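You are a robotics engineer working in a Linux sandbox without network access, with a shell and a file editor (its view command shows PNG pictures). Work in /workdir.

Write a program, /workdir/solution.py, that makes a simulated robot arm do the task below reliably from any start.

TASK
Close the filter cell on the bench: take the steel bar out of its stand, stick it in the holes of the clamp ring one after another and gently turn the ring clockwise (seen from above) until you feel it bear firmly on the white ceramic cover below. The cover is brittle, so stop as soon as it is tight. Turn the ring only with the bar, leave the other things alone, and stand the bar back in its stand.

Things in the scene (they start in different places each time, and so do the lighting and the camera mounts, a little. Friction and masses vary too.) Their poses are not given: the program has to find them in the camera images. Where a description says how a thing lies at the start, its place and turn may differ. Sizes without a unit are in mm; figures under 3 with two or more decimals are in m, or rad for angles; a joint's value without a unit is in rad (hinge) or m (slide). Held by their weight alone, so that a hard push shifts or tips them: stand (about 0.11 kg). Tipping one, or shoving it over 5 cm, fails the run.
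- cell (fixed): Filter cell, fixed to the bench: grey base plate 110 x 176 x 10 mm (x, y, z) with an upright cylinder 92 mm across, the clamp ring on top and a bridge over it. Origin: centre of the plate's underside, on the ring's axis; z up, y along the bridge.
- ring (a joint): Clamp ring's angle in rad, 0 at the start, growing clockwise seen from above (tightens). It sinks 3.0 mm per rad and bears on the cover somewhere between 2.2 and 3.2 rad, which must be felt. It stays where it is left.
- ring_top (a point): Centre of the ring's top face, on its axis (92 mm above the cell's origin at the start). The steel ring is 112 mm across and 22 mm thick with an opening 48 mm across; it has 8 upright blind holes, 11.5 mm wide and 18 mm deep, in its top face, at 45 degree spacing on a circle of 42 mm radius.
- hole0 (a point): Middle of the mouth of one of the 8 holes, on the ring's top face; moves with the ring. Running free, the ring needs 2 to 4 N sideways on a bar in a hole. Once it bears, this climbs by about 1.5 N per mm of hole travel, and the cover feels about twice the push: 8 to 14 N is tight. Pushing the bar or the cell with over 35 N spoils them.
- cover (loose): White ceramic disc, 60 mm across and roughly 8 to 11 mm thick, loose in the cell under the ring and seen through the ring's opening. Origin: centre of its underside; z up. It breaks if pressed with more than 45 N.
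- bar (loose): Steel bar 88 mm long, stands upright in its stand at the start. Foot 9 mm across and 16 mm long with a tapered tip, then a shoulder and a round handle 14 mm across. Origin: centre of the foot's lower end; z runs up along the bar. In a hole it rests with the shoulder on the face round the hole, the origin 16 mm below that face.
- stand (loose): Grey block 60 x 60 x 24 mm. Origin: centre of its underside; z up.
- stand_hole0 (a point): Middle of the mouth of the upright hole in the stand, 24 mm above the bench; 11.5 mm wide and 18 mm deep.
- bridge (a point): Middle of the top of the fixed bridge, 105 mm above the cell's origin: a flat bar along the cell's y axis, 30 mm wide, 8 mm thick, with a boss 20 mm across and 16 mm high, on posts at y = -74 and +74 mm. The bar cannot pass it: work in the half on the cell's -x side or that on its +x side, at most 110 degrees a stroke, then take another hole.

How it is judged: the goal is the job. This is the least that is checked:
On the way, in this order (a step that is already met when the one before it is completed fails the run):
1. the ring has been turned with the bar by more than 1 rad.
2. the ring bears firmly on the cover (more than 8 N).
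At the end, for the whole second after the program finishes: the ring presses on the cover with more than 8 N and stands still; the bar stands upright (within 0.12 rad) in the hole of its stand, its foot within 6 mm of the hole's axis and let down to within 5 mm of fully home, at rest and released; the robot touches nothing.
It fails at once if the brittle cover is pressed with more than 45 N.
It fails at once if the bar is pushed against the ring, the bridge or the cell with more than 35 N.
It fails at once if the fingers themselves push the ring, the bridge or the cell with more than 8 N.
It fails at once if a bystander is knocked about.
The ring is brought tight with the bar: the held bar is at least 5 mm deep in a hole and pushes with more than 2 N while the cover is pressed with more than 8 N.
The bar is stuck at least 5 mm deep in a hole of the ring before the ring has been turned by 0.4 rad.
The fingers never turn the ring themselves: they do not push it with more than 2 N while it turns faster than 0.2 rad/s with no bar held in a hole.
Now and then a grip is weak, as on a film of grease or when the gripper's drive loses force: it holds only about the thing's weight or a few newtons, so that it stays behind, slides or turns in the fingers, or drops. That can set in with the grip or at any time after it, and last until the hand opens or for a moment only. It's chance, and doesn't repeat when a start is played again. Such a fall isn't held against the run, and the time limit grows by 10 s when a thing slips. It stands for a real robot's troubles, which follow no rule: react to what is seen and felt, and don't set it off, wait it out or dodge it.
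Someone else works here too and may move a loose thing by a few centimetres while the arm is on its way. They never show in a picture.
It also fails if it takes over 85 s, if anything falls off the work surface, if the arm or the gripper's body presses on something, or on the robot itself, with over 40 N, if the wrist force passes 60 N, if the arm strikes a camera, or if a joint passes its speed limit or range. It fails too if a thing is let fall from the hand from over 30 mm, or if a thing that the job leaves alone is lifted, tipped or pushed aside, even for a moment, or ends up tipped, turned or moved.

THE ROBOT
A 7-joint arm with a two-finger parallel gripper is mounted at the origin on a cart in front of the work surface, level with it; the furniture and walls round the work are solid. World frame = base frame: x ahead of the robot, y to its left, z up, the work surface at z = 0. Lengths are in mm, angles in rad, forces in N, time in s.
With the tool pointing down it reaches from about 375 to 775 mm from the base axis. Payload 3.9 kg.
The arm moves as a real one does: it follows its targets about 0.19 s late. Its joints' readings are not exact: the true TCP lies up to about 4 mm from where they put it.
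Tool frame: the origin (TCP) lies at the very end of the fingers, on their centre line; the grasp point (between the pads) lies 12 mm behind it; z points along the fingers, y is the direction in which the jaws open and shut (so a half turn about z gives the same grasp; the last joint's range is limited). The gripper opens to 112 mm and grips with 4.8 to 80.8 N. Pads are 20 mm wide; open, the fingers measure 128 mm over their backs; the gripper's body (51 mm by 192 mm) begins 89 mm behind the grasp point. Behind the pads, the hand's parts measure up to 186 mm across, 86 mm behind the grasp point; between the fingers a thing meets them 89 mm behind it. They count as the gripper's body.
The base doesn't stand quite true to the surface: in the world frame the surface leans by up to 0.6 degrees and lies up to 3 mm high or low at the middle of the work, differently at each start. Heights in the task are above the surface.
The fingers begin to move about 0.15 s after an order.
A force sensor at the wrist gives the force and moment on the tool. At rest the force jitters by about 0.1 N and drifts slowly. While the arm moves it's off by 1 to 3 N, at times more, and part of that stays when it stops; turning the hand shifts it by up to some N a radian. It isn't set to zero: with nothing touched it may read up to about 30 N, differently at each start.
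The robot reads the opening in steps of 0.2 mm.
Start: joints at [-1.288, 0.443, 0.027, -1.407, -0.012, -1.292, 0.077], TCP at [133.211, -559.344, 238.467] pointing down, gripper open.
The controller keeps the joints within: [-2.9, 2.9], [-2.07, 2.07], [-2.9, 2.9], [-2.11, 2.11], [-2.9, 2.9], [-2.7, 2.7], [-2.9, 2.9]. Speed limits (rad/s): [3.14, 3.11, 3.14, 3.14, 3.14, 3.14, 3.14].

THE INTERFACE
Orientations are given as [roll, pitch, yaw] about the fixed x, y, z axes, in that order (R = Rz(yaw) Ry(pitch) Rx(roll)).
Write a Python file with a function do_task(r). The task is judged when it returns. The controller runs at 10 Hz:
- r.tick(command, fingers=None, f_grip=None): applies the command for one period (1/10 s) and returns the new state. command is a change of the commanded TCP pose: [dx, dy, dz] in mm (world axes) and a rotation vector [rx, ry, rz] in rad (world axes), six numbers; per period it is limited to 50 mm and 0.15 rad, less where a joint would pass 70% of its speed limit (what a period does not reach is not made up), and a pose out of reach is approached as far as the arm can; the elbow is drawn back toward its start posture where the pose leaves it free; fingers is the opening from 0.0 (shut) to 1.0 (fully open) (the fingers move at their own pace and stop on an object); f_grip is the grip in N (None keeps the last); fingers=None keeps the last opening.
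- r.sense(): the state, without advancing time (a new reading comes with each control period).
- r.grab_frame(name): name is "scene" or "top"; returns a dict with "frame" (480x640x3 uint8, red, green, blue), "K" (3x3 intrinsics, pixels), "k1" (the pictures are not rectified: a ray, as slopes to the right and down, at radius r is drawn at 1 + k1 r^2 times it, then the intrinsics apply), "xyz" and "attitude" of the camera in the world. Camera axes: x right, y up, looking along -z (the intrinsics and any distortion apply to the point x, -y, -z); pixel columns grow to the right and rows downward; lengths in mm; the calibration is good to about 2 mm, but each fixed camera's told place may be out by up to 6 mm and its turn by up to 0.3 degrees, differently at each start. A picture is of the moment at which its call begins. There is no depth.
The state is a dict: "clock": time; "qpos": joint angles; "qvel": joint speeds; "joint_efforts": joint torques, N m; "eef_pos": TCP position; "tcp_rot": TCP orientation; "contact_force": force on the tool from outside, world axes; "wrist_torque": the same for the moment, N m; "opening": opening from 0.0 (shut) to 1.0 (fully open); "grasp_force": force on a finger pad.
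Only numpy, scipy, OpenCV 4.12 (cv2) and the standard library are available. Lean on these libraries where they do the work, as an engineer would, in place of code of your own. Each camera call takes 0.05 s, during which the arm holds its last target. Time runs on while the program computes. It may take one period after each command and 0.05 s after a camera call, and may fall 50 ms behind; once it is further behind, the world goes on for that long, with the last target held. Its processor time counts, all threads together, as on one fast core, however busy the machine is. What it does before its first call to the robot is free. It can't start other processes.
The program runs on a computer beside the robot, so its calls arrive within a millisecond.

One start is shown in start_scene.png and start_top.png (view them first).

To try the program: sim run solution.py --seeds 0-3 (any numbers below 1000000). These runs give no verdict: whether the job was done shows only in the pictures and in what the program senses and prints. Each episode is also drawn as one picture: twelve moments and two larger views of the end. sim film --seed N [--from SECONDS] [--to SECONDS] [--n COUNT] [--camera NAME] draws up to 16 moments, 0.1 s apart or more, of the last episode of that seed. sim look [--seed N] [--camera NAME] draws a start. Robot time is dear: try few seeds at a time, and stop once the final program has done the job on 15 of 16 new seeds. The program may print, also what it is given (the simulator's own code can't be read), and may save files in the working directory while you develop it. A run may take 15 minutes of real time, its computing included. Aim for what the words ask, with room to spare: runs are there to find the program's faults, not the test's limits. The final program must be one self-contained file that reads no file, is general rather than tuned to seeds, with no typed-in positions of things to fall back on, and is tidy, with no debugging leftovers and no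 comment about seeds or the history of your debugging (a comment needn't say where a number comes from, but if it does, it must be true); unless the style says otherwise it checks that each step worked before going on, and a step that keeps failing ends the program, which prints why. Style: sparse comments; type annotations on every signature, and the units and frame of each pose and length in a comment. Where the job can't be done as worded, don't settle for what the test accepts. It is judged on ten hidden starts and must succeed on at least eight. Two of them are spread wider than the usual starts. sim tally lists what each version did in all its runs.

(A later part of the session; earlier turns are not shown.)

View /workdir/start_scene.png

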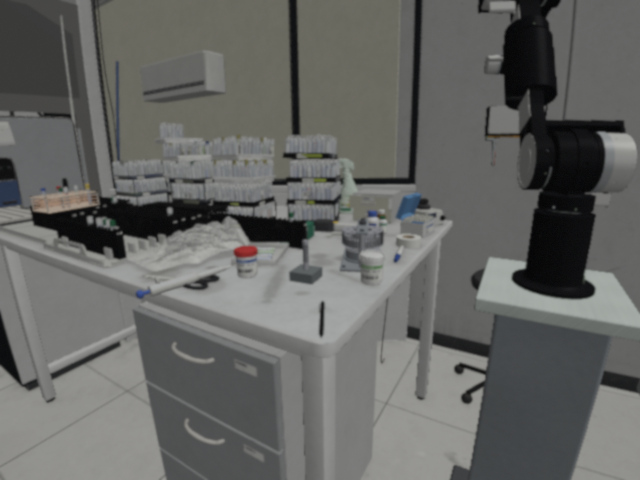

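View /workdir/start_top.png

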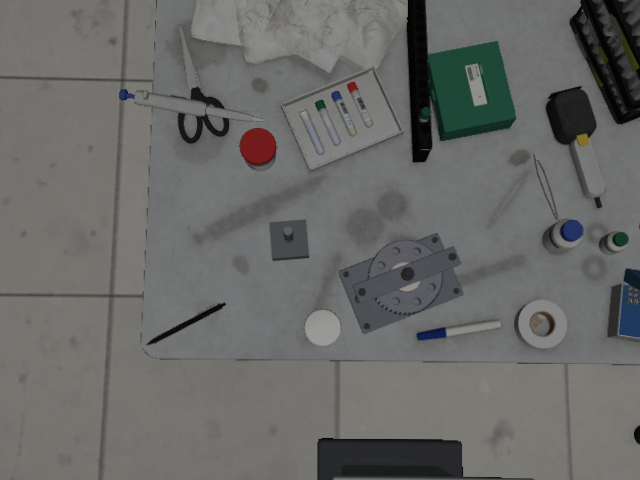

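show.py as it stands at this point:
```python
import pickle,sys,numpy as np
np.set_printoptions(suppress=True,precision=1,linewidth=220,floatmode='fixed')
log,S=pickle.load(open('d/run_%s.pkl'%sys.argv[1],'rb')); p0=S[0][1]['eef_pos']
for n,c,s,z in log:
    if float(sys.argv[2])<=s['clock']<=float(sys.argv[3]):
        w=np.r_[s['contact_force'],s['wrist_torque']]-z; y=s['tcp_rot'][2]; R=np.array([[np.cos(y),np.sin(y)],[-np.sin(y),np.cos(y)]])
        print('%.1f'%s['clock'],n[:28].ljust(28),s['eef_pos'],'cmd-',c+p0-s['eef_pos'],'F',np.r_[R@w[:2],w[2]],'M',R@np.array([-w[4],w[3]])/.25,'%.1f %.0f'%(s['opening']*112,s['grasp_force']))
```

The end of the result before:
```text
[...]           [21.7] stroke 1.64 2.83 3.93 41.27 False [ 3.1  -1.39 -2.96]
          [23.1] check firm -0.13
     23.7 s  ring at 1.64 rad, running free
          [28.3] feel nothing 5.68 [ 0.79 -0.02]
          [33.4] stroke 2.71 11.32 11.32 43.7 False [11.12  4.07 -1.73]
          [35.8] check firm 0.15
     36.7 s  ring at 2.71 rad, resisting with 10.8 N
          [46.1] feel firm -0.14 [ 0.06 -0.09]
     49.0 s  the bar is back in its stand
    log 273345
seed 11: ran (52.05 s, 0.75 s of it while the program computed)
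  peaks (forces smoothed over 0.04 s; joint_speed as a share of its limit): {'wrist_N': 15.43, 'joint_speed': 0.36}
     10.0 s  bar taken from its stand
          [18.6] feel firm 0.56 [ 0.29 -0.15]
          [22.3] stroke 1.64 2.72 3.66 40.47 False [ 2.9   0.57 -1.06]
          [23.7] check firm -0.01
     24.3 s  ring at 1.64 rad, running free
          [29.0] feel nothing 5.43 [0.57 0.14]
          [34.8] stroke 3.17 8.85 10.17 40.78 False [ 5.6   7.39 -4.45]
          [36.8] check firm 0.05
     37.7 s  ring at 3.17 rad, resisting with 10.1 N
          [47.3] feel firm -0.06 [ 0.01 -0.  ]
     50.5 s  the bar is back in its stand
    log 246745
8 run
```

```bash
cd /workdir; python3 show.py 256082 18 34.5 | cut -c1-150
```

```text
18.1 feel_down<insert<tighten     [563.5 -61.6 131.0] cmd- [ 0.0  0.4 -2.3] F [-0.1 -0.3  0.3] M [-0.1  0.0] 13.0 45
18.2 feel_down<insert<tighten     [563.5 -61.6 130.1] cmd- [ 0.0  0.3 -2.3] F [-0.2  0.6  0.2] M [-0.0 -0.0] 13.0 45
18.3 feel_down<insert<tighten     [563.6 -61.6 129.7] cmd- [-0.1  0.4 -2.8] F [0.2 1.6 7.8] M [0.2 1.8] 13.0 45
18.4 feel_down<insert<tighten     [563.7 -61.6 129.6] cmd- [-0.3  0.4 -3.1] F [ 0.2  2.6 13.5] M [0.2 2.8] 13.0 45
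18.5 feel_down<insert<tighten     [563.7 -61.7 129.5] cmd- [-0.3  0.4  0.1] F [ 0.3  3.0 15.6] M [0.2 3.2] 13.0 45
18.6 stroke<tighten<run           [563.7 -61.6 129.5] cmd- [-0.4  0.4  4.6] F [ 0.4  2.9 15.3] M [0.2 3.1] 13.0 45
18.7 stroke<tighten<run           [563.6 -61.6 129.5] cmd- [-0.3  0.4  4.6] F [ 0.6  0.9 14.3] M [0.6 1.0] 13.0 45
18.8 stroke<tighten<run           [563.4 -61.7 129.5] cmd- [-1.0  0.8  4.5] F [ 1.3 -1.0 12.5] M [ 1.5 -1.1] 13.0 45
18.9 stroke<tighten<run           [563.3 -61.7 129.6] cmd- [-2.4  1.4  4.5] F [ 1.8 -1.5 11.8] M [ 1.2 -1.7] 13.0 45
19.0 stroke<tighten<run           [563.2 -62.0 129.6] cmd- [-4.1  2.4  4.5] F [ 3.2 -1.6 10.3] M [ 2.8 -1.6] 13.0 45
19.1 stroke<tighten<run           [562.6 -62.3 129.9] cmd- [-5.6  3.8  4.2] F [ 1.2 -3.0  3.0] M [ 1.8 -2.8] 13.0 45
19.2 stroke<tighten<run           [560.8 -61.9 129.8] cmd- [-5.9  4.6  4.3] F [ 1.5 -3.2  3.3] M [ 2.7 -4.0] 13.0 45
19.3 stroke<tighten<run           [558.4 -60.8 129.7] cmd- [-5.5  4.9  4.3] F [ 2.6 -3.8  0.8] M [ 2.5 -4.3] 13.0 45
19.4 stroke<tighten<run           [556.3 -59.8 129.5] cmd- [-5.3  5.3  4.3] F [ 2.4 -3.9  0.2] M [ 2.4 -4.4] 13.0 45
19.5 stroke<tighten<run           [554.2 -58.5 129.4] cmd- [-5.0  5.6  4.3] F [ 3.0 -4.1 -0.2] M [ 2.3 -4.3] 13.0 45
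19.6 stroke<tighten<run           [552.3 -57.2 129.2] cmd- [-4.7  6.0  4.3] F [ 1.7 -4.1 -0.6] M [ 2.2 -4.2] 13.0 45
19.7 stroke<tighten<run           [550.4 -55.8 129.1] cmd- [-4.4  6.3  4.3] F [ 2.1 -3.8 -0.3] M [ 2.1 -4.2] 13.0 45
19.8 stroke<tighten<run           [548.5 -54.3 128.9] cmd- [-4.1  6.6  4.3] F [ 2.5 -3.9  0.1] M [ 2.0 -4.1] 13.0 45
19.9 stroke<tighten<run           [546.9 -52.7 128.7] cmd- [-3.8  6.9  4.3] F [ 2.4 -2.9 -0.2] M [ 1.8 -4.0] 13.0 45
20.0 stroke<tighten<run           [545.2 -51.1 128.6] cmd- [-3.5  7.2  4.3] F [ 1.9 -3.2 -0.0] M [ 1.6 -4.0] 13.0 45
20.1 stroke<tighten<run           [543.7 -49.3 128.4] cmd- [-3.1  7.5  4.3] F [ 2.3 -3.8 -0.9] M [ 1.5 -3.9] 13.0 45
20.2 stroke<tighten<run           [542.3 -47.5 128.2] cmd- [-2.8  7.8  4.3] F [ 2.9 -3.9 -0.2] M [ 1.3 -3.9] 13.0 45
20.3 stroke<tighten<run           [541.0 -45.6 128.1] cmd- [-2.4  8.0  4.3] F [ 1.9 -3.6 -0.3] M [ 1.1 -3.9] 13.0 45
20.4 stroke<tighten<run           [539.7 -43.7 127.9] cmd- [-2.0  8.2  4.3] F [ 1.4 -2.8 -0.8] M [ 1.0 -4.1] 13.0 45
20.5 stroke<tighten<run           [538.6 -41.6 127.8] cmd- [-1.6  8.4  4.2] F [ 2.6 -4.2 -1.3] M [ 0.9 -4.2] 13.0 45
20.6 stroke<tighten<run           [537.6 -39.6 127.8] cmd- [-1.2  8.6  4.0] F [ 2.0 -3.4 -2.4] M [ 0.8 -4.4] 13.0 45
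20.7 stroke<tighten<run           [536.8 -37.5 128.0] cmd- [-0.9  8.8  3.7] F [ 1.7 -4.0 -1.3] M [ 0.4 -4.5] 13.0 45
20.8 stroke<tighten<run           [536.1 -35.4 128.2] cmd- [-0.5  9.0  3.3] F [ 1.1 -4.6 -2.0] M [ 0.1 -4.5] 13.0 45
20.9 stroke<tighten<run           [535.5 -33.2 128.6] cmd- [-0.2  9.1  2.8] F [ 1.3 -3.5 -1.3] M [-0.1 -4.5] 13.0 45
21.0 stroke<tighten<run           [535.1 -30.9 129.0] cmd- [0.1 9.2 2.3] F [ 1.1 -4.0 -2.0] M [-0.2 -4.6] 13.0 45
21.1 stroke<tighten<run           [534.9 -28.6 129.4] cmd- [0.4 9.2 1.7] F [ 1.3 -3.8 -1.6] M [-0.1 -4.7] 13.0 45
21.2 stroke<tighten<run           [534.6 -26.3 129.8] cmd- [0.8 9.2 1.1] F [ 1.0 -3.5 -2.4] M [ 0.1 -4.7] 13.0 45
21.3 stroke<tighten<run           [534.4 -23.9 130.3] cmd- [1.3 9.2 0.5] F [ 1.4 -3.6 -1.9] M [ 0.5 -4.7] 13.0 45
21.4 stroke<tighten<run           [534.0 -21.7 130.0] cmd- [2.1 9.2 0.6] F [ 2.4 -3.8  1.6] M [ 1.9 -4.4] 13.0 45
21.5 stroke<tighten<run           [533.6 -19.5 129.4] cmd- [3.2 9.3 1.0] F [ 2.4 -2.9  2.2] M [ 2.2 -4.4] 13.0 45
21.6 stroke<tighten<run           [533.6 -17.4 129.0] cmd- [3.9 9.4 1.3] F [ 1.7 -4.0  2.0] M [ 0.6 -4.5] 13.0 45
21.7 stroke<tighten<run           [534.2 -15.2 128.6] cmd- [3.9 8.6 1.5] F [ 0.6 -3.3  2.4] M [-0.3 -4.4] 13.0 45
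21.8 stroke<tighten<run           [534.8 -13.1 128.2] cmd- [3.7 7.5 1.7] F [ 0.6 -3.1  1.6] M [-0.7 -4.3] 13.0 45
21.9 stroke<tighten<run           [535.3 -11.7 127.9] cmd- [3.4 6.6 1.9] F [ 0.6 -2.3  1.5] M [-0.8 -3.7] 13.0 45
22.0 stroke<tighten<run           [535.7 -11.3 128.0] cmd- [3.0 6.2 1.6] F [ 0.3 -3.1 -0.5] M [-0.9 -4.4] 13.0 45
22.1 stroke<tighten<run           [536.6 -11.1 128.5] cmd- [2.1 6.0 1.1] F [ 1.0 -4.8 -0.7] M [-0.8 -5.9] 13.0 45
22.2 stroke<tighten<run           [537.3  -8.2 128.2] cmd- [1.4 3.1 1.4] F [ 2.5 -4.1  2.2] M [ 1.5 -5.3] 13.0 45
22.3 stroke<tighten<run           [538.0  -4.6 127.6] cmd- [ 0.5 -1.2  2.1] F [ 2.5 -2.7  1.2] M [ 1.9 -4.1] 13.0 45
22.4 stroke<tighten<run           [538.4  -3.5 127.2] cmd- [-0.2 -3.0  2.4] F [ 1.7 -2.4 -0.3] M [ 0.2 -3.9] 13.0 45
22.5 stroke<tighten<run           [539.2  -4.0 128.3] cmd- [-1.2 -3.1  1.3] F [ 0.9 -1.5 -0.7] M [-0.6 -2.8] 13.0 45
22.6 stroke<tighten<run           [539.6  -4.6 129.7] cmd- [-1.8 -3.2 -0.0] F [ 0.5  0.7 -0.3] M [-1.2 -0.4] 13.0 45
22.7 stroke<tighten<run           [539.0  -5.7 130.4] cmd- [-0.2  1.0 -0.7] F [ 1.3  0.3 -0.1] M [-0.4 -0.5] 13.0 45
22.8 feel_down<check_grip<tighten [538.8  -5.9 130.6] cmd- [ 0.1  1.2 -1.9] F [1.5 0.3 0.4] M [ 0.0 -0.7] 13.0 45
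22.9 feel_down<check_grip<tighten [538.4  -5.1 130.1] cmd- [ 0.4  0.4 -2.3] F [1.2 0.2 0.3] M [-0.2 -0.6] 13.0 45
23.0 feel_down<check_grip<tighten [538.6  -4.8 129.3] cmd- [ 0.2  0.2 -2.3] F [ 1.1  0.8 -0.2] M [ 0.0 -0.6] 13.0 45
23.1 feel_down<check_grip<tighten [538.7  -4.9 128.3] cmd- [ 0.2  0.3 -2.3] F [1.3 0.1 0.3] M [ 0.0 -0.6] 13.0 45
23.2 feel_down<check_grip<tighten [538.7  -5.0 127.4] cmd- [ 0.1  0.3 -2.3] F [1.1 0.1 0.3] M [ 0.0 -0.6] 13.0 45
23.3 feel_down<check_grip<tighten [538.7  -5.0 126.5] cmd- [ 0.1  0.3 -2.3] F [1.4 0.5 0.3] M [-0.0 -0.6] 13.0 45
23.4 feel_down<check_grip<tighten [538.8  -5.0 125.6] cmd- [ 0.0  0.3 -2.3] F [1.5 0.7 0.1] M [-0.0 -0.6] 13.0 45
23.5 feel_down<check_grip<tighten [538.8  -5.0 124.8] cmd- [ 0.0  0.3 -2.3] F [0.8 0.8 4.1] M [-0.5 -0.6] 13.0 45
23.6 feel_down<check_grip<tighten [538.9  -5.1 124.6] cmd- [-0.1  0.4 -0.9] F [-0.3  0.5  8.5] M [-1.6 -0.7] 13.0 45
23.7 feel_down<check_grip<tighten [538.9  -5.1 124.7] cmd- [-0.1  0.4 -0.1] F [0.2 0.6 5.3] M [-1.2 -0.7] 13.0 45
23.8 glide<pull_out<tighten       [538.9  -5.0 124.8] cmd- [-0.0  0.3  1.4] F [0.7 0.3 1.3] M [-0.7 -1.0] 13.0 45
23.9 glide<pull_out<tighten       [539.3  -5.0 125.4] cmd- [-0.4  0.3  4.9] F [ 0.5  0.1 -0.5] M [-1.0 -0.8] 13.0 45
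24.0 glide<pull_out<tighten       [539.0  -4.9 127.2] cmd- [-0.2  0.3  8.5] F [ 1.8  0.4 -0.6] M [ 0.1 -0.5] 13.0 45
24.1 glide<pull_out<tighten       [536.8  -5.3 130.3] cmd- [ 2.0  0.6 10.6] F [ 1.0  0.1 -0.5] M [-0.2 -0.7] 13.0 45
24.2 glide<pull_out<tighten       [537.4  -5.2 135.8] cmd- [1.5 0.5 9.2] F [1.1 0.4 0.2] M [ 0.0 -0.6] 13.0 45
24.3 glide<pull_out<tighten       [538.2  -5.1 141.1] cmd- [0.6 0.4 5.5] F [1.8 1.0 0.4] M [-0.0 -0.6] 13.0 45
24.4 glide<tighten<run            [538.6  -5.1 144.7] cmd- [ 0.4 -0.0  1.9] F [1.4 0.2 0.1] M [ 0.0 -0.6] 13.0 45
24.5 glide<tighten<run            [538.8  -5.3 146.3] cmd- [ 0.8 -1.1  0.3] F [1.8 0.6 0.0] M [-0.0 -0.5] 13.0 45
24.6 glide<tighten<run            [539.1  -5.9 146.8] cmd- [ 1.4 -2.5 -0.2] F [ 1.7  1.0 -0.4] M [-0.0 -0.5] 13.0 45
24.7 glide<tighten<run            [540.0  -7.3 147.1] cmd- [ 1.7 -3.9 -0.5] F [1.3 0.2 0.3] M [-0.0 -0.5] 13.0 45
24.8 glide<tighten<run            [541.3  -9.3 147.3] cmd- [ 1.9 -5.1 -0.7] F [1.0 0.7 0.3] M [-0.1 -0.5] 13.0 45
24.9 glide<tighten<run            [542.8 -12.0 147.6] cmd- [ 2.0 -6.1 -0.9] F [ 1.3  1.6 -0.6] M [-0.0 -0.5] 13.0 45
25.0 glide<tighten<run            [544.4 -15.2 147.7] cmd- [ 2.2 -6.9 -1.1] F [0.9 1.0 0.5] M [-0.1 -0.5] 13.0 45
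25.1 glide<tighten<run            [546.2 -18.9 147.8] cmd- [ 2.3 -7.5 -1.1] F [1.2 0.2 0.5] M [-0.1 -0.4] 13.0 45
25.2 glide<tighten<run            [547.9 -22.9 147.7] cmd- [ 2.6 -7.9 -1.1] F [1.0 0.6 1.0] M [-0.1 -0.4] 13.0 45
25.3 glide<tighten<run            [549.6 -27.2 147.6] cmd- [ 2.9 -8.2 -0.9] F [ 0.3 -0.2 -0.8] M [-0.1 -0.4] 13.0 45
25.4 glide<tighten<run            [551.1 -31.5 147.3] cmd- [ 3.4 -8.2 -0.7] F [ 0.7 -0.2  0.8] M [-0.1 -0.3] 13.0 45
25.5 glide<tighten<run            [552.4 -36.0 146.9] cmd- [ 3.9 -8.0 -0.3] F [ 0.6 -0.1  1.0] M [-0.1 -0.3] 13.0 45
25.6 glide<tighten<run            [554.4 -40.3 147.1] cmd- [ 3.7 -7.7 -0.5] F [-0.1  0.4 -0.3] M [-0.1 -0.3] 13.0 45
25.7 glide<tighten<run            [556.4 -44.6 147.6] cmd- [ 3.4 -7.1 -0.9] F [ 0.9 -0.3  0.2] M [-0.1 -0.2] 13.0 45
25.8 glide<tighten<run            [558.3 -48.6 148.2] cmd- [ 2.9 -6.4 -1.5] F [-0.6  0.3  0.4] M [-0.1 -0.1] 13.0 45
25.9 glide<tighten<run            [560.1 -52.2 148.9] cmd- [ 2.4 -5.5 -2.2] F [-0.1  0.4 -0.1] M [-0.1 -0.1] 13.0 45
26.0 glide<tighten<run            [561.7 -55.4 149.7] cmd- [ 1.7 -4.3 -3.0] F [0.6 0.0 0.5] M [-0.1 -0.1] 13.0 45
26.1 glide<tighten<run            [563.0 -58.1 150.5] cmd- [ 0.9 -2.9 -3.9] F [ 0.2 -0.2  0.1] M [-0.1 -0.0] 13.0 45
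26.2 glide<tighten<run            [564.0 -60.1 151.3] cmd- [ 0.1 -1.4 -4.6] F [ 0.1 -0.5 -0.1] M [-0.1  0.0] 13.0 45
26.3 wait<settle<tighten          [564.8 -61.1 152.0] cmd- [-0.6 -0.4 -5.4] F [ 0.1 -0.0 -0.1] M [-0.1  0.0] 13.0 45
26.4 wait<settle<tighten          [565.5 -61.1 151.8] cmd- [-1.4 -0.4 -5.2] F [ 0.5 -0.1  0.4] M [0.2 0.1] 13.0 45
26.5 wait<settle<tighten          [565.2 -63.7 150.2] cmd- [-1.1  2.2 -3.6] F [ 0.2 -0.8  0.6] M [-0.2 -0.1] 13.0 45
26.6 settle<tighten<run           [564.6 -64.5 148.7] cmd- [-0.5  3.0 -2.1] F [-0.1 -0.1  0.1] M [-0.1 -0.0] 13.0 45
26.7 settle<tighten<run           [564.4 -63.6 147.9] cmd- [-0.2  2.1 -1.3] F [-0.4  0.3  0.0] M [ 0.0 -0.0] 13.0 45
26.8 settle<tighten<run           [564.3 -62.7 147.5] cmd- [-0.2  1.2 -0.9] F [ 0.1  0.2 -0.1] M [ 0.1 -0.1] 13.0 45
26.9 settle<tighten<run           [564.1 -62.1 147.4] cmd- [ 0.1  0.7 -0.7] F [0.2 0.2 0.3] M [ 0.0 -0.0] 13.0 45
27.0 settle<tighten<run           [564.0 -61.9 147.3] cmd- [ 0.1  0.5 -0.7] F [0.0 0.1 0.3] M [0.0 0.0] 13.0 45
27.1 feel_down<insert<tighten     [564.0 -61.8 147.2] cmd- [ 0.1  0.4 -2.0] F [-0.2  0.1  0.3] M [-0.0  0.0] 13.0 45
27.2 feel_down<insert<tighten     [563.6 -61.8 146.7] cmd- [ 0.6  0.3 -2.8] F [-0.3  0.0  0.0] M [0.0 0.0] 13.0 45
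27.3 feel_down<insert<tighten     [562.7 -61.8 145.5] cmd- [ 1.5  0.3 -3.1] F [-0.2  0.2  0.3] M [0.0 0.0] 13.0 45
27.4 feel_down<insert<tighten     [563.1 -61.8 144.3] cmd- [ 1.2  0.4 -2.8] F [-0.5 -0.3  0.3] M [-0.0  0.0] 13.0 45
27.5 feel_down<insert<tighten     [563.6 -61.8 143.2] cmd- [ 0.8  0.3 -2.5] F [ 0.1 -0.7  0.3] M [0.0 0.0] 13.0 45
27.6 feel_down<insert<tighten     [563.9 -61.8 142.1] cmd- [ 0.6  0.3 -2.3] F [-0.2 -0.2  0.2] M [-0.0  0.0] 13.0 45
27.7 feel_down<insert<tighten     [564.1 -61.8 141.1] cmd- [ 0.4  0.3 -2.2] F [ 0.1 -0.1  0.2] M [0.0 0.1] 13.0 45
27.8 feel_down<insert<tighten     [564.1 -61.8 140.2] cmd- [ 0.4  0.3 -2.3] F [0.1 0.1 0.9] M [0.1 0.7] 13.0 45
27.9 feel_down<insert<tighten     [563.9 -61.7 139.4] cmd- [ 0.5  0.2 -2.3] F [0.1 1.3 1.7] M [0.1 1.6] 13.0 45
28.0 feel_down<insert<tighten     [563.9 -61.6 138.6] cmd- [ 0.5  0.2 -1.9] F [-0.0  2.5  3.7] M [0.2 2.6] 13.0 45
28.1 feel_down<insert<tighten     [563.8 -61.6 137.9] cmd- [ 0.4  0.2 -0.4] F [0.1 3.1 4.4] M [0.4 3.3] 13.0 45
28.2 feel_down<insert<tighten     [563.5 -61.5 137.5] cmd- [ 0.4  0.2 -0.3] F [0.2 2.7 0.7] M [0.3 3.0] 13.0 45
28.3 feel_down<insert<tighten     [563.4 -61.5 137.3] cmd- [ 0.2  0.2 -1.1] F [0.2 2.5 0.7] M [0.4 3.0] 13.0 45
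28.4 feel_down<insert<tighten     [563.4 -61.5 137.2] cmd- [ 0.0  0.3 -1.8] F [0.3 2.8 1.7] M [0.4 3.5] 13.0 45
28.5 feel_down<insert<tighten     [563.4 -61.5 136.8] cmd- [-0.3  0.4 -1.8] F [0.1 3.7 2.4] M [0.3 4.2] 13.0 45
28.6 feel_down<insert<tighten     [563.5 -61.5 136.5] cmd- [-0.8  0.5 -1.9] F [0.2 4.0 2.3] M [0.3 4.7] 13.0 45
28.7 feel_down<insert<tighten     [563.7 -61.5 136.2] cmd- [-1.5  0.6 -2.1] F [0.2 4.0 2.4] M [0.1 4.5] 13.0 45
28.8 feel_down<insert<tighten     [564.0 -61.5 136.1] cmd- [-2.2  0.7 -2.4] F [-0.2  4.2  2.5] M [-0.0  4.5] 13.0 45
28.9 feel_down<insert<tighten     [564.2 -61.5 136.1] cmd- [-2.8  0.8 -2.7] F [-0.4  3.5  2.1] M [-0.1  4.0] 13.0 45
29.0 feel_down<insert<tighten     [563.8 -61.3 135.3] cmd- [-2.8  0.6 -2.3] F [-0.1  1.7  0.6] M [0.2 2.1] 13.0 45
29.1 feel_down<insert<tighten     [563.4 -61.3 134.6] cmd- [-2.5  0.6 -2.5] F [-0.1  0.3  0.1] M [0.1 0.3] 13.0 45
29.2 feel_down<insert<tighten     [562.7 -61.3 133.8] cmd- [-2.1  0.6 -2.6] F [-0.3 -0.3  0.1] M [-0.1  0.1] 13.0 45
29.3 feel_down<insert<tighten     [561.7 -61.2 132.8] cmd- [-1.4  0.6 -2.5] F [-0.3 -0.1  0.3] M [-0.0  0.1] 13.0 45
29.4 feel_down<insert<tighten     [561.1 -61.1 131.8] cmd- [-0.9  0.5 -2.4] F [-0.1  0.0  0.2] M [-0.0  0.1] 13.0 45
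29.5 feel_down<insert<tighten     [560.8 -61.1 130.9] cmd- [-0.6  0.5 -1.7] F [-0.5 -0.7  0.2] M [-0.0 -0.3] 13.0 45
29.6 feel_down<insert<tighten     [560.7 -61.1 130.3] cmd- [-0.5  0.5 -1.2] F [-0.5 -0.8  0.4] M [-0.0 -0.7] 13.0 45
29.7 feel_down<insert<tighten     [560.6 -61.1 130.0] cmd- [-0.5  0.5 -0.9] F [-0.5 -1.2  0.8] M [-0.1 -1.1] 13.0 45
29.8 stroke<tighten<run           [560.5 -61.1 129.9] cmd- [-0.4  0.4 -0.7] F [-0.3 -1.8  1.2] M [-0.0 -1.7] 13.0 45
29.9 stroke<tighten<run           [560.4 -61.0 129.8] cmd- [-0.7  0.6 -0.6] F [-0.4 -2.3  1.6] M [ 0.1 -2.6] 13.0 45
30.0 stroke<tighten<run           [560.3 -61.0 129.7] cmd- [-1.5  0.8 -0.6] F [ 0.2 -3.4  1.6] M [ 0.0 -3.6] 13.0 45
30.1 stroke<tighten<run           [560.0 -60.9 129.8] cmd- [-2.6  1.2 -0.7] F [ 0.2 -3.6 -0.5] M [-0.2 -3.9] 13.0 45
30.2 stroke<tighten<run           [559.2 -60.6 129.8] cmd- [-3.7  1.7 -0.7] F [ 0.1 -4.7 -0.3] M [-0.2 -4.3] 13.0 45
30.3 stroke<tighten<run           [557.8 -60.0 129.5] cmd- [-4.5  2.1 -0.4] F [ 0.6 -4.6  2.5] M [ 0.3 -4.1] 13.0 45
30.4 stroke<tighten<run           [556.0 -59.2 129.0] cmd- [-4.8  2.4  0.1] F [ 0.9 -4.8  2.1] M [ 0.6 -4.2] 13.0 45
30.5 stroke<tighten<run           [553.9 -58.1 128.3] cmd- [-4.7  2.6  0.6] F [ 0.8 -4.4  2.8] M [ 1.1 -4.1] 13.0 45
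30.6 stroke<tighten<run           [551.7 -56.9 127.6] cmd- [-4.5  2.7  1.1] F [ 1.2 -4.2  2.9] M [ 1.6 -4.1] 13.0 45
30.7 stroke<tighten<run           [549.7 -55.6 127.0] cmd- [-4.4  2.9  1.6] F [ 2.6 -4.3  2.8] M [ 2.0 -4.2] 13.0 45
30.8 stroke<tighten<run           [547.8 -54.1 126.3] cmd- [-4.2  3.1  2.0] F [ 3.6 -4.1  3.9] M [ 2.5 -4.2] 13.0 45
30.9 stroke<tighten<run           [546.0 -52.6 125.8] cmd- [-4.0  3.3  2.4] F [ 2.7 -4.5  4.0] M [ 2.8 -4.2] 13.0 45
31.0 stroke<tighten<run           [544.3 -51.0 125.4] cmd- [-3.8  3.5  2.7] F [ 3.4 -4.0  4.0] M [ 3.1 -4.3] 13.0 45
31.1 stroke<tighten<run           [542.7 -49.3 125.0] cmd- [-2.9  2.8  2.9] F [ 4.1 -3.7  4.1] M [ 3.5 -4.1] 13.0 45
31.2 stroke<tighten<run           [541.5 -47.8 124.7] cmd- [-2.2  2.3  3.0] F [ 3.6 -3.2  4.2] M [ 3.6 -4.0] 13.0 45
31.3 stroke<tighten<run           [540.7 -46.7 124.4] cmd- [-2.0  2.1  3.2] F [ 4.1 -3.6  4.1] M [ 3.7 -4.0] 13.0 45
31.4 stroke<tighten<run           [539.9 -45.7 124.3] cmd- [-1.7  2.1  3.1] F [ 4.2 -3.9  1.1] M [ 3.9 -4.3] 13.0 45
31.5 stroke<tighten<run           [539.2 -44.7 124.2] cmd- [-1.4  2.0  3.1] F [ 4.2 -3.8  1.4] M [ 4.0 -4.2] 13.0 45
31.6 stroke<tighten<run           [538.6 -43.9 124.2] cmd- [-1.3  2.2  3.1] F [ 4.5 -4.1  0.5] M [ 4.0 -4.2] 13.0 45
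31.7 stroke<tighten<run           [538.1 -42.9 124.1] cmd- [-1.2  2.2  3.1] F [ 5.2 -3.2  0.8] M [ 3.9 -4.2] 13.0 45
31.8 stroke<tighten<run           [537.6 -42.0 124.0] cmd- [-1.1  2.3  3.1] F [ 4.2 -3.2  1.0] M [ 3.9 -4.1] 13.0 45
31.9 stroke<tighten<run           [537.2 -41.1 123.9] cmd- [-1.0  2.4  3.1] F [ 4.1 -3.7  0.8] M [ 3.8 -4.0] 13.0 45
32.0 stroke<tighten<run           [536.7 -40.1 123.9] cmd- [-0.8  2.4  3.1] F [ 5.1 -4.1  0.1] M [ 3.9 -4.1] 13.0 45
32.1 stroke<tighten<run           [536.2 -39.1 123.9] cmd- [-0.7  2.5  3.0] F [ 4.9 -3.9 -0.4] M [ 3.9 -4.2] 13.0 45
32.2 stroke<tighten<run           [535.9 -38.3 123.8] cmd- [-0.6  2.7  3.0] F [ 4.3 -3.9 -0.7] M [ 3.8 -4.5] 13.0 45
32.3 stroke<tighten<run           [535.6 -37.6 123.8] cmd- [-0.6  3.0  3.0] F [ 4.3 -4.5 -0.6] M [ 3.7 -5.1] 13.0 45
32.4 stroke<tighten<run           [535.3 -36.9 123.7] cmd- [-0.5  3.3  3.0] F [ 4.2 -5.0 -1.0] M [ 3.7 -5.6] 13.0 45
32.5 stroke<tighten<run           [535.1 -36.2 123.7] cmd- [-0.5  3.6  2.9] F [ 4.4 -5.6 -1.1] M [ 3.6 -6.3] 13.0 45
32.6 stroke<tighten<run           [534.8 -35.6 123.7] cmd- [-0.2  3.4  2.9] F [ 3.9 -5.8 -1.5] M [ 3.6 -6.9] 13.0 45
32.7 stroke<tighten<run           [534.7 -35.1 123.6] cmd- [-0.1  3.3  2.9] F [ 4.1 -6.5 -1.0] M [ 3.3 -7.3] 13.0 45
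32.8 stroke<tighten<run           [534.6 -34.8 123.6] cmd- [0.0 3.4 2.9] F [ 4.4 -6.8  0.9] M [ 3.4 -7.1] 13.0 45
32.9 stroke<tighten<run           [534.6 -34.8 123.6] cmd- [0.0 3.8 2.9] F [ 5.1 -6.4  1.4] M [ 3.5 -6.9] 13.0 45
33.0 stroke<tighten<run           [534.5 -34.8 123.6] cmd- [0.2 4.2 2.8] F [ 5.1 -6.7 -1.1] M [ 4.1 -7.2] 13.0 45
33.1 stroke<tighten<run           [534.4 -34.8 123.7] cmd- [0.3 4.6 2.8] F [ 5.3 -6.7 -1.8] M [ 4.4 -7.0] 13.0 45
33.2 stroke<tighten<run           [534.3 -34.8 123.7] cmd- [0.5 5.0 2.8] F [ 5.5 -6.9 -2.1] M [ 4.6 -7.0] 13.0 45
33.3 stroke<tighten<run           [534.3 -34.6 123.7] cmd- [0.6 5.1 2.8] F [ 5.0 -7.2 -2.5] M [ 4.1 -8.0] 13.0 45
33.4 stroke<tighten<run           [534.2 -33.9 123.7] cmd- [0.7 4.9 2.8] F [ 4.2 -7.8 -1.7] M [ 3.3 -8.6] 13.0 45
33.5 stroke<tighten<run           [534.2 -33.5 123.6] cmd- [0.8 4.9 2.8] F [ 3.7 -8.2 -1.6] M [ 3.0 -8.9] 13.0 45
33.6 stroke<tighten<run           [534.2 -33.3 123.6] cmd- [0.8 5.0 2.8] F [ 3.8 -8.1 -1.2] M [ 2.7 -9.1] 13.0 45
33.7 stroke<tighten<run           [534.2 -33.0 123.6] cmd- [0.9 5.1 2.8] F [ 3.7 -8.4 -0.9] M [ 2.5 -9.5] 13.0 45
33.8 stroke<tighten<run           [534.1 -32.7 123.6] cmd- [1.0 5.1 2.8] F [ 3.4 -8.8 -0.4] M [ 2.4 -9.7] 13.0 45
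33.9 stroke<tighten<run           [534.0 -32.4 123.6] cmd- [1.0 5.2 2.8] F [ 3.3 -9.4 -0.7] M [  2.3 -10.2] 13.0 45
34.0 stroke<tighten<run           [534.0 -32.2 123.6] cmd- [1.1 5.3 2.8] F [ 3.1 -9.5 -0.5] M [  2.3 -10.5] 13.0 45
34.1 stroke<tighten<run           [533.9 -31.9 123.6] cmd- [1.1 5.4 2.7] F [ 3.1 -9.7 -0.7] M [  2.3 -10.8] 13.0 45
34.2 stroke<tighten<run           [533.9 -31.6 123.6] cmd- [1.1 5.2 2.7] F [  3.2 -10.2  -0.8] M [  2.3 -11.2] 13.0 45
34.3 stroke<tighten<run           [533.8 -31.2 123.5] cmd- [1.3 4.8 2.7] F [  3.5 -11.0  -1.3] M [  2.2 -12.1] 13.0 45
34.4 stroke<tighten<run           [533.7 -30.7 123.5] cmd- [1.3 4.2 2.7] F [  3.2 -12.0  -1.2] M [  1.9 -13.2] 13.0 45
34.5 stroke<tighten<run           [533.6 -30.1 123.5] cmd- [1.6 3.0 2.8] F [  2.9 -12.4  -1.3] M [  1.8 -13.7] 13.0 45
```

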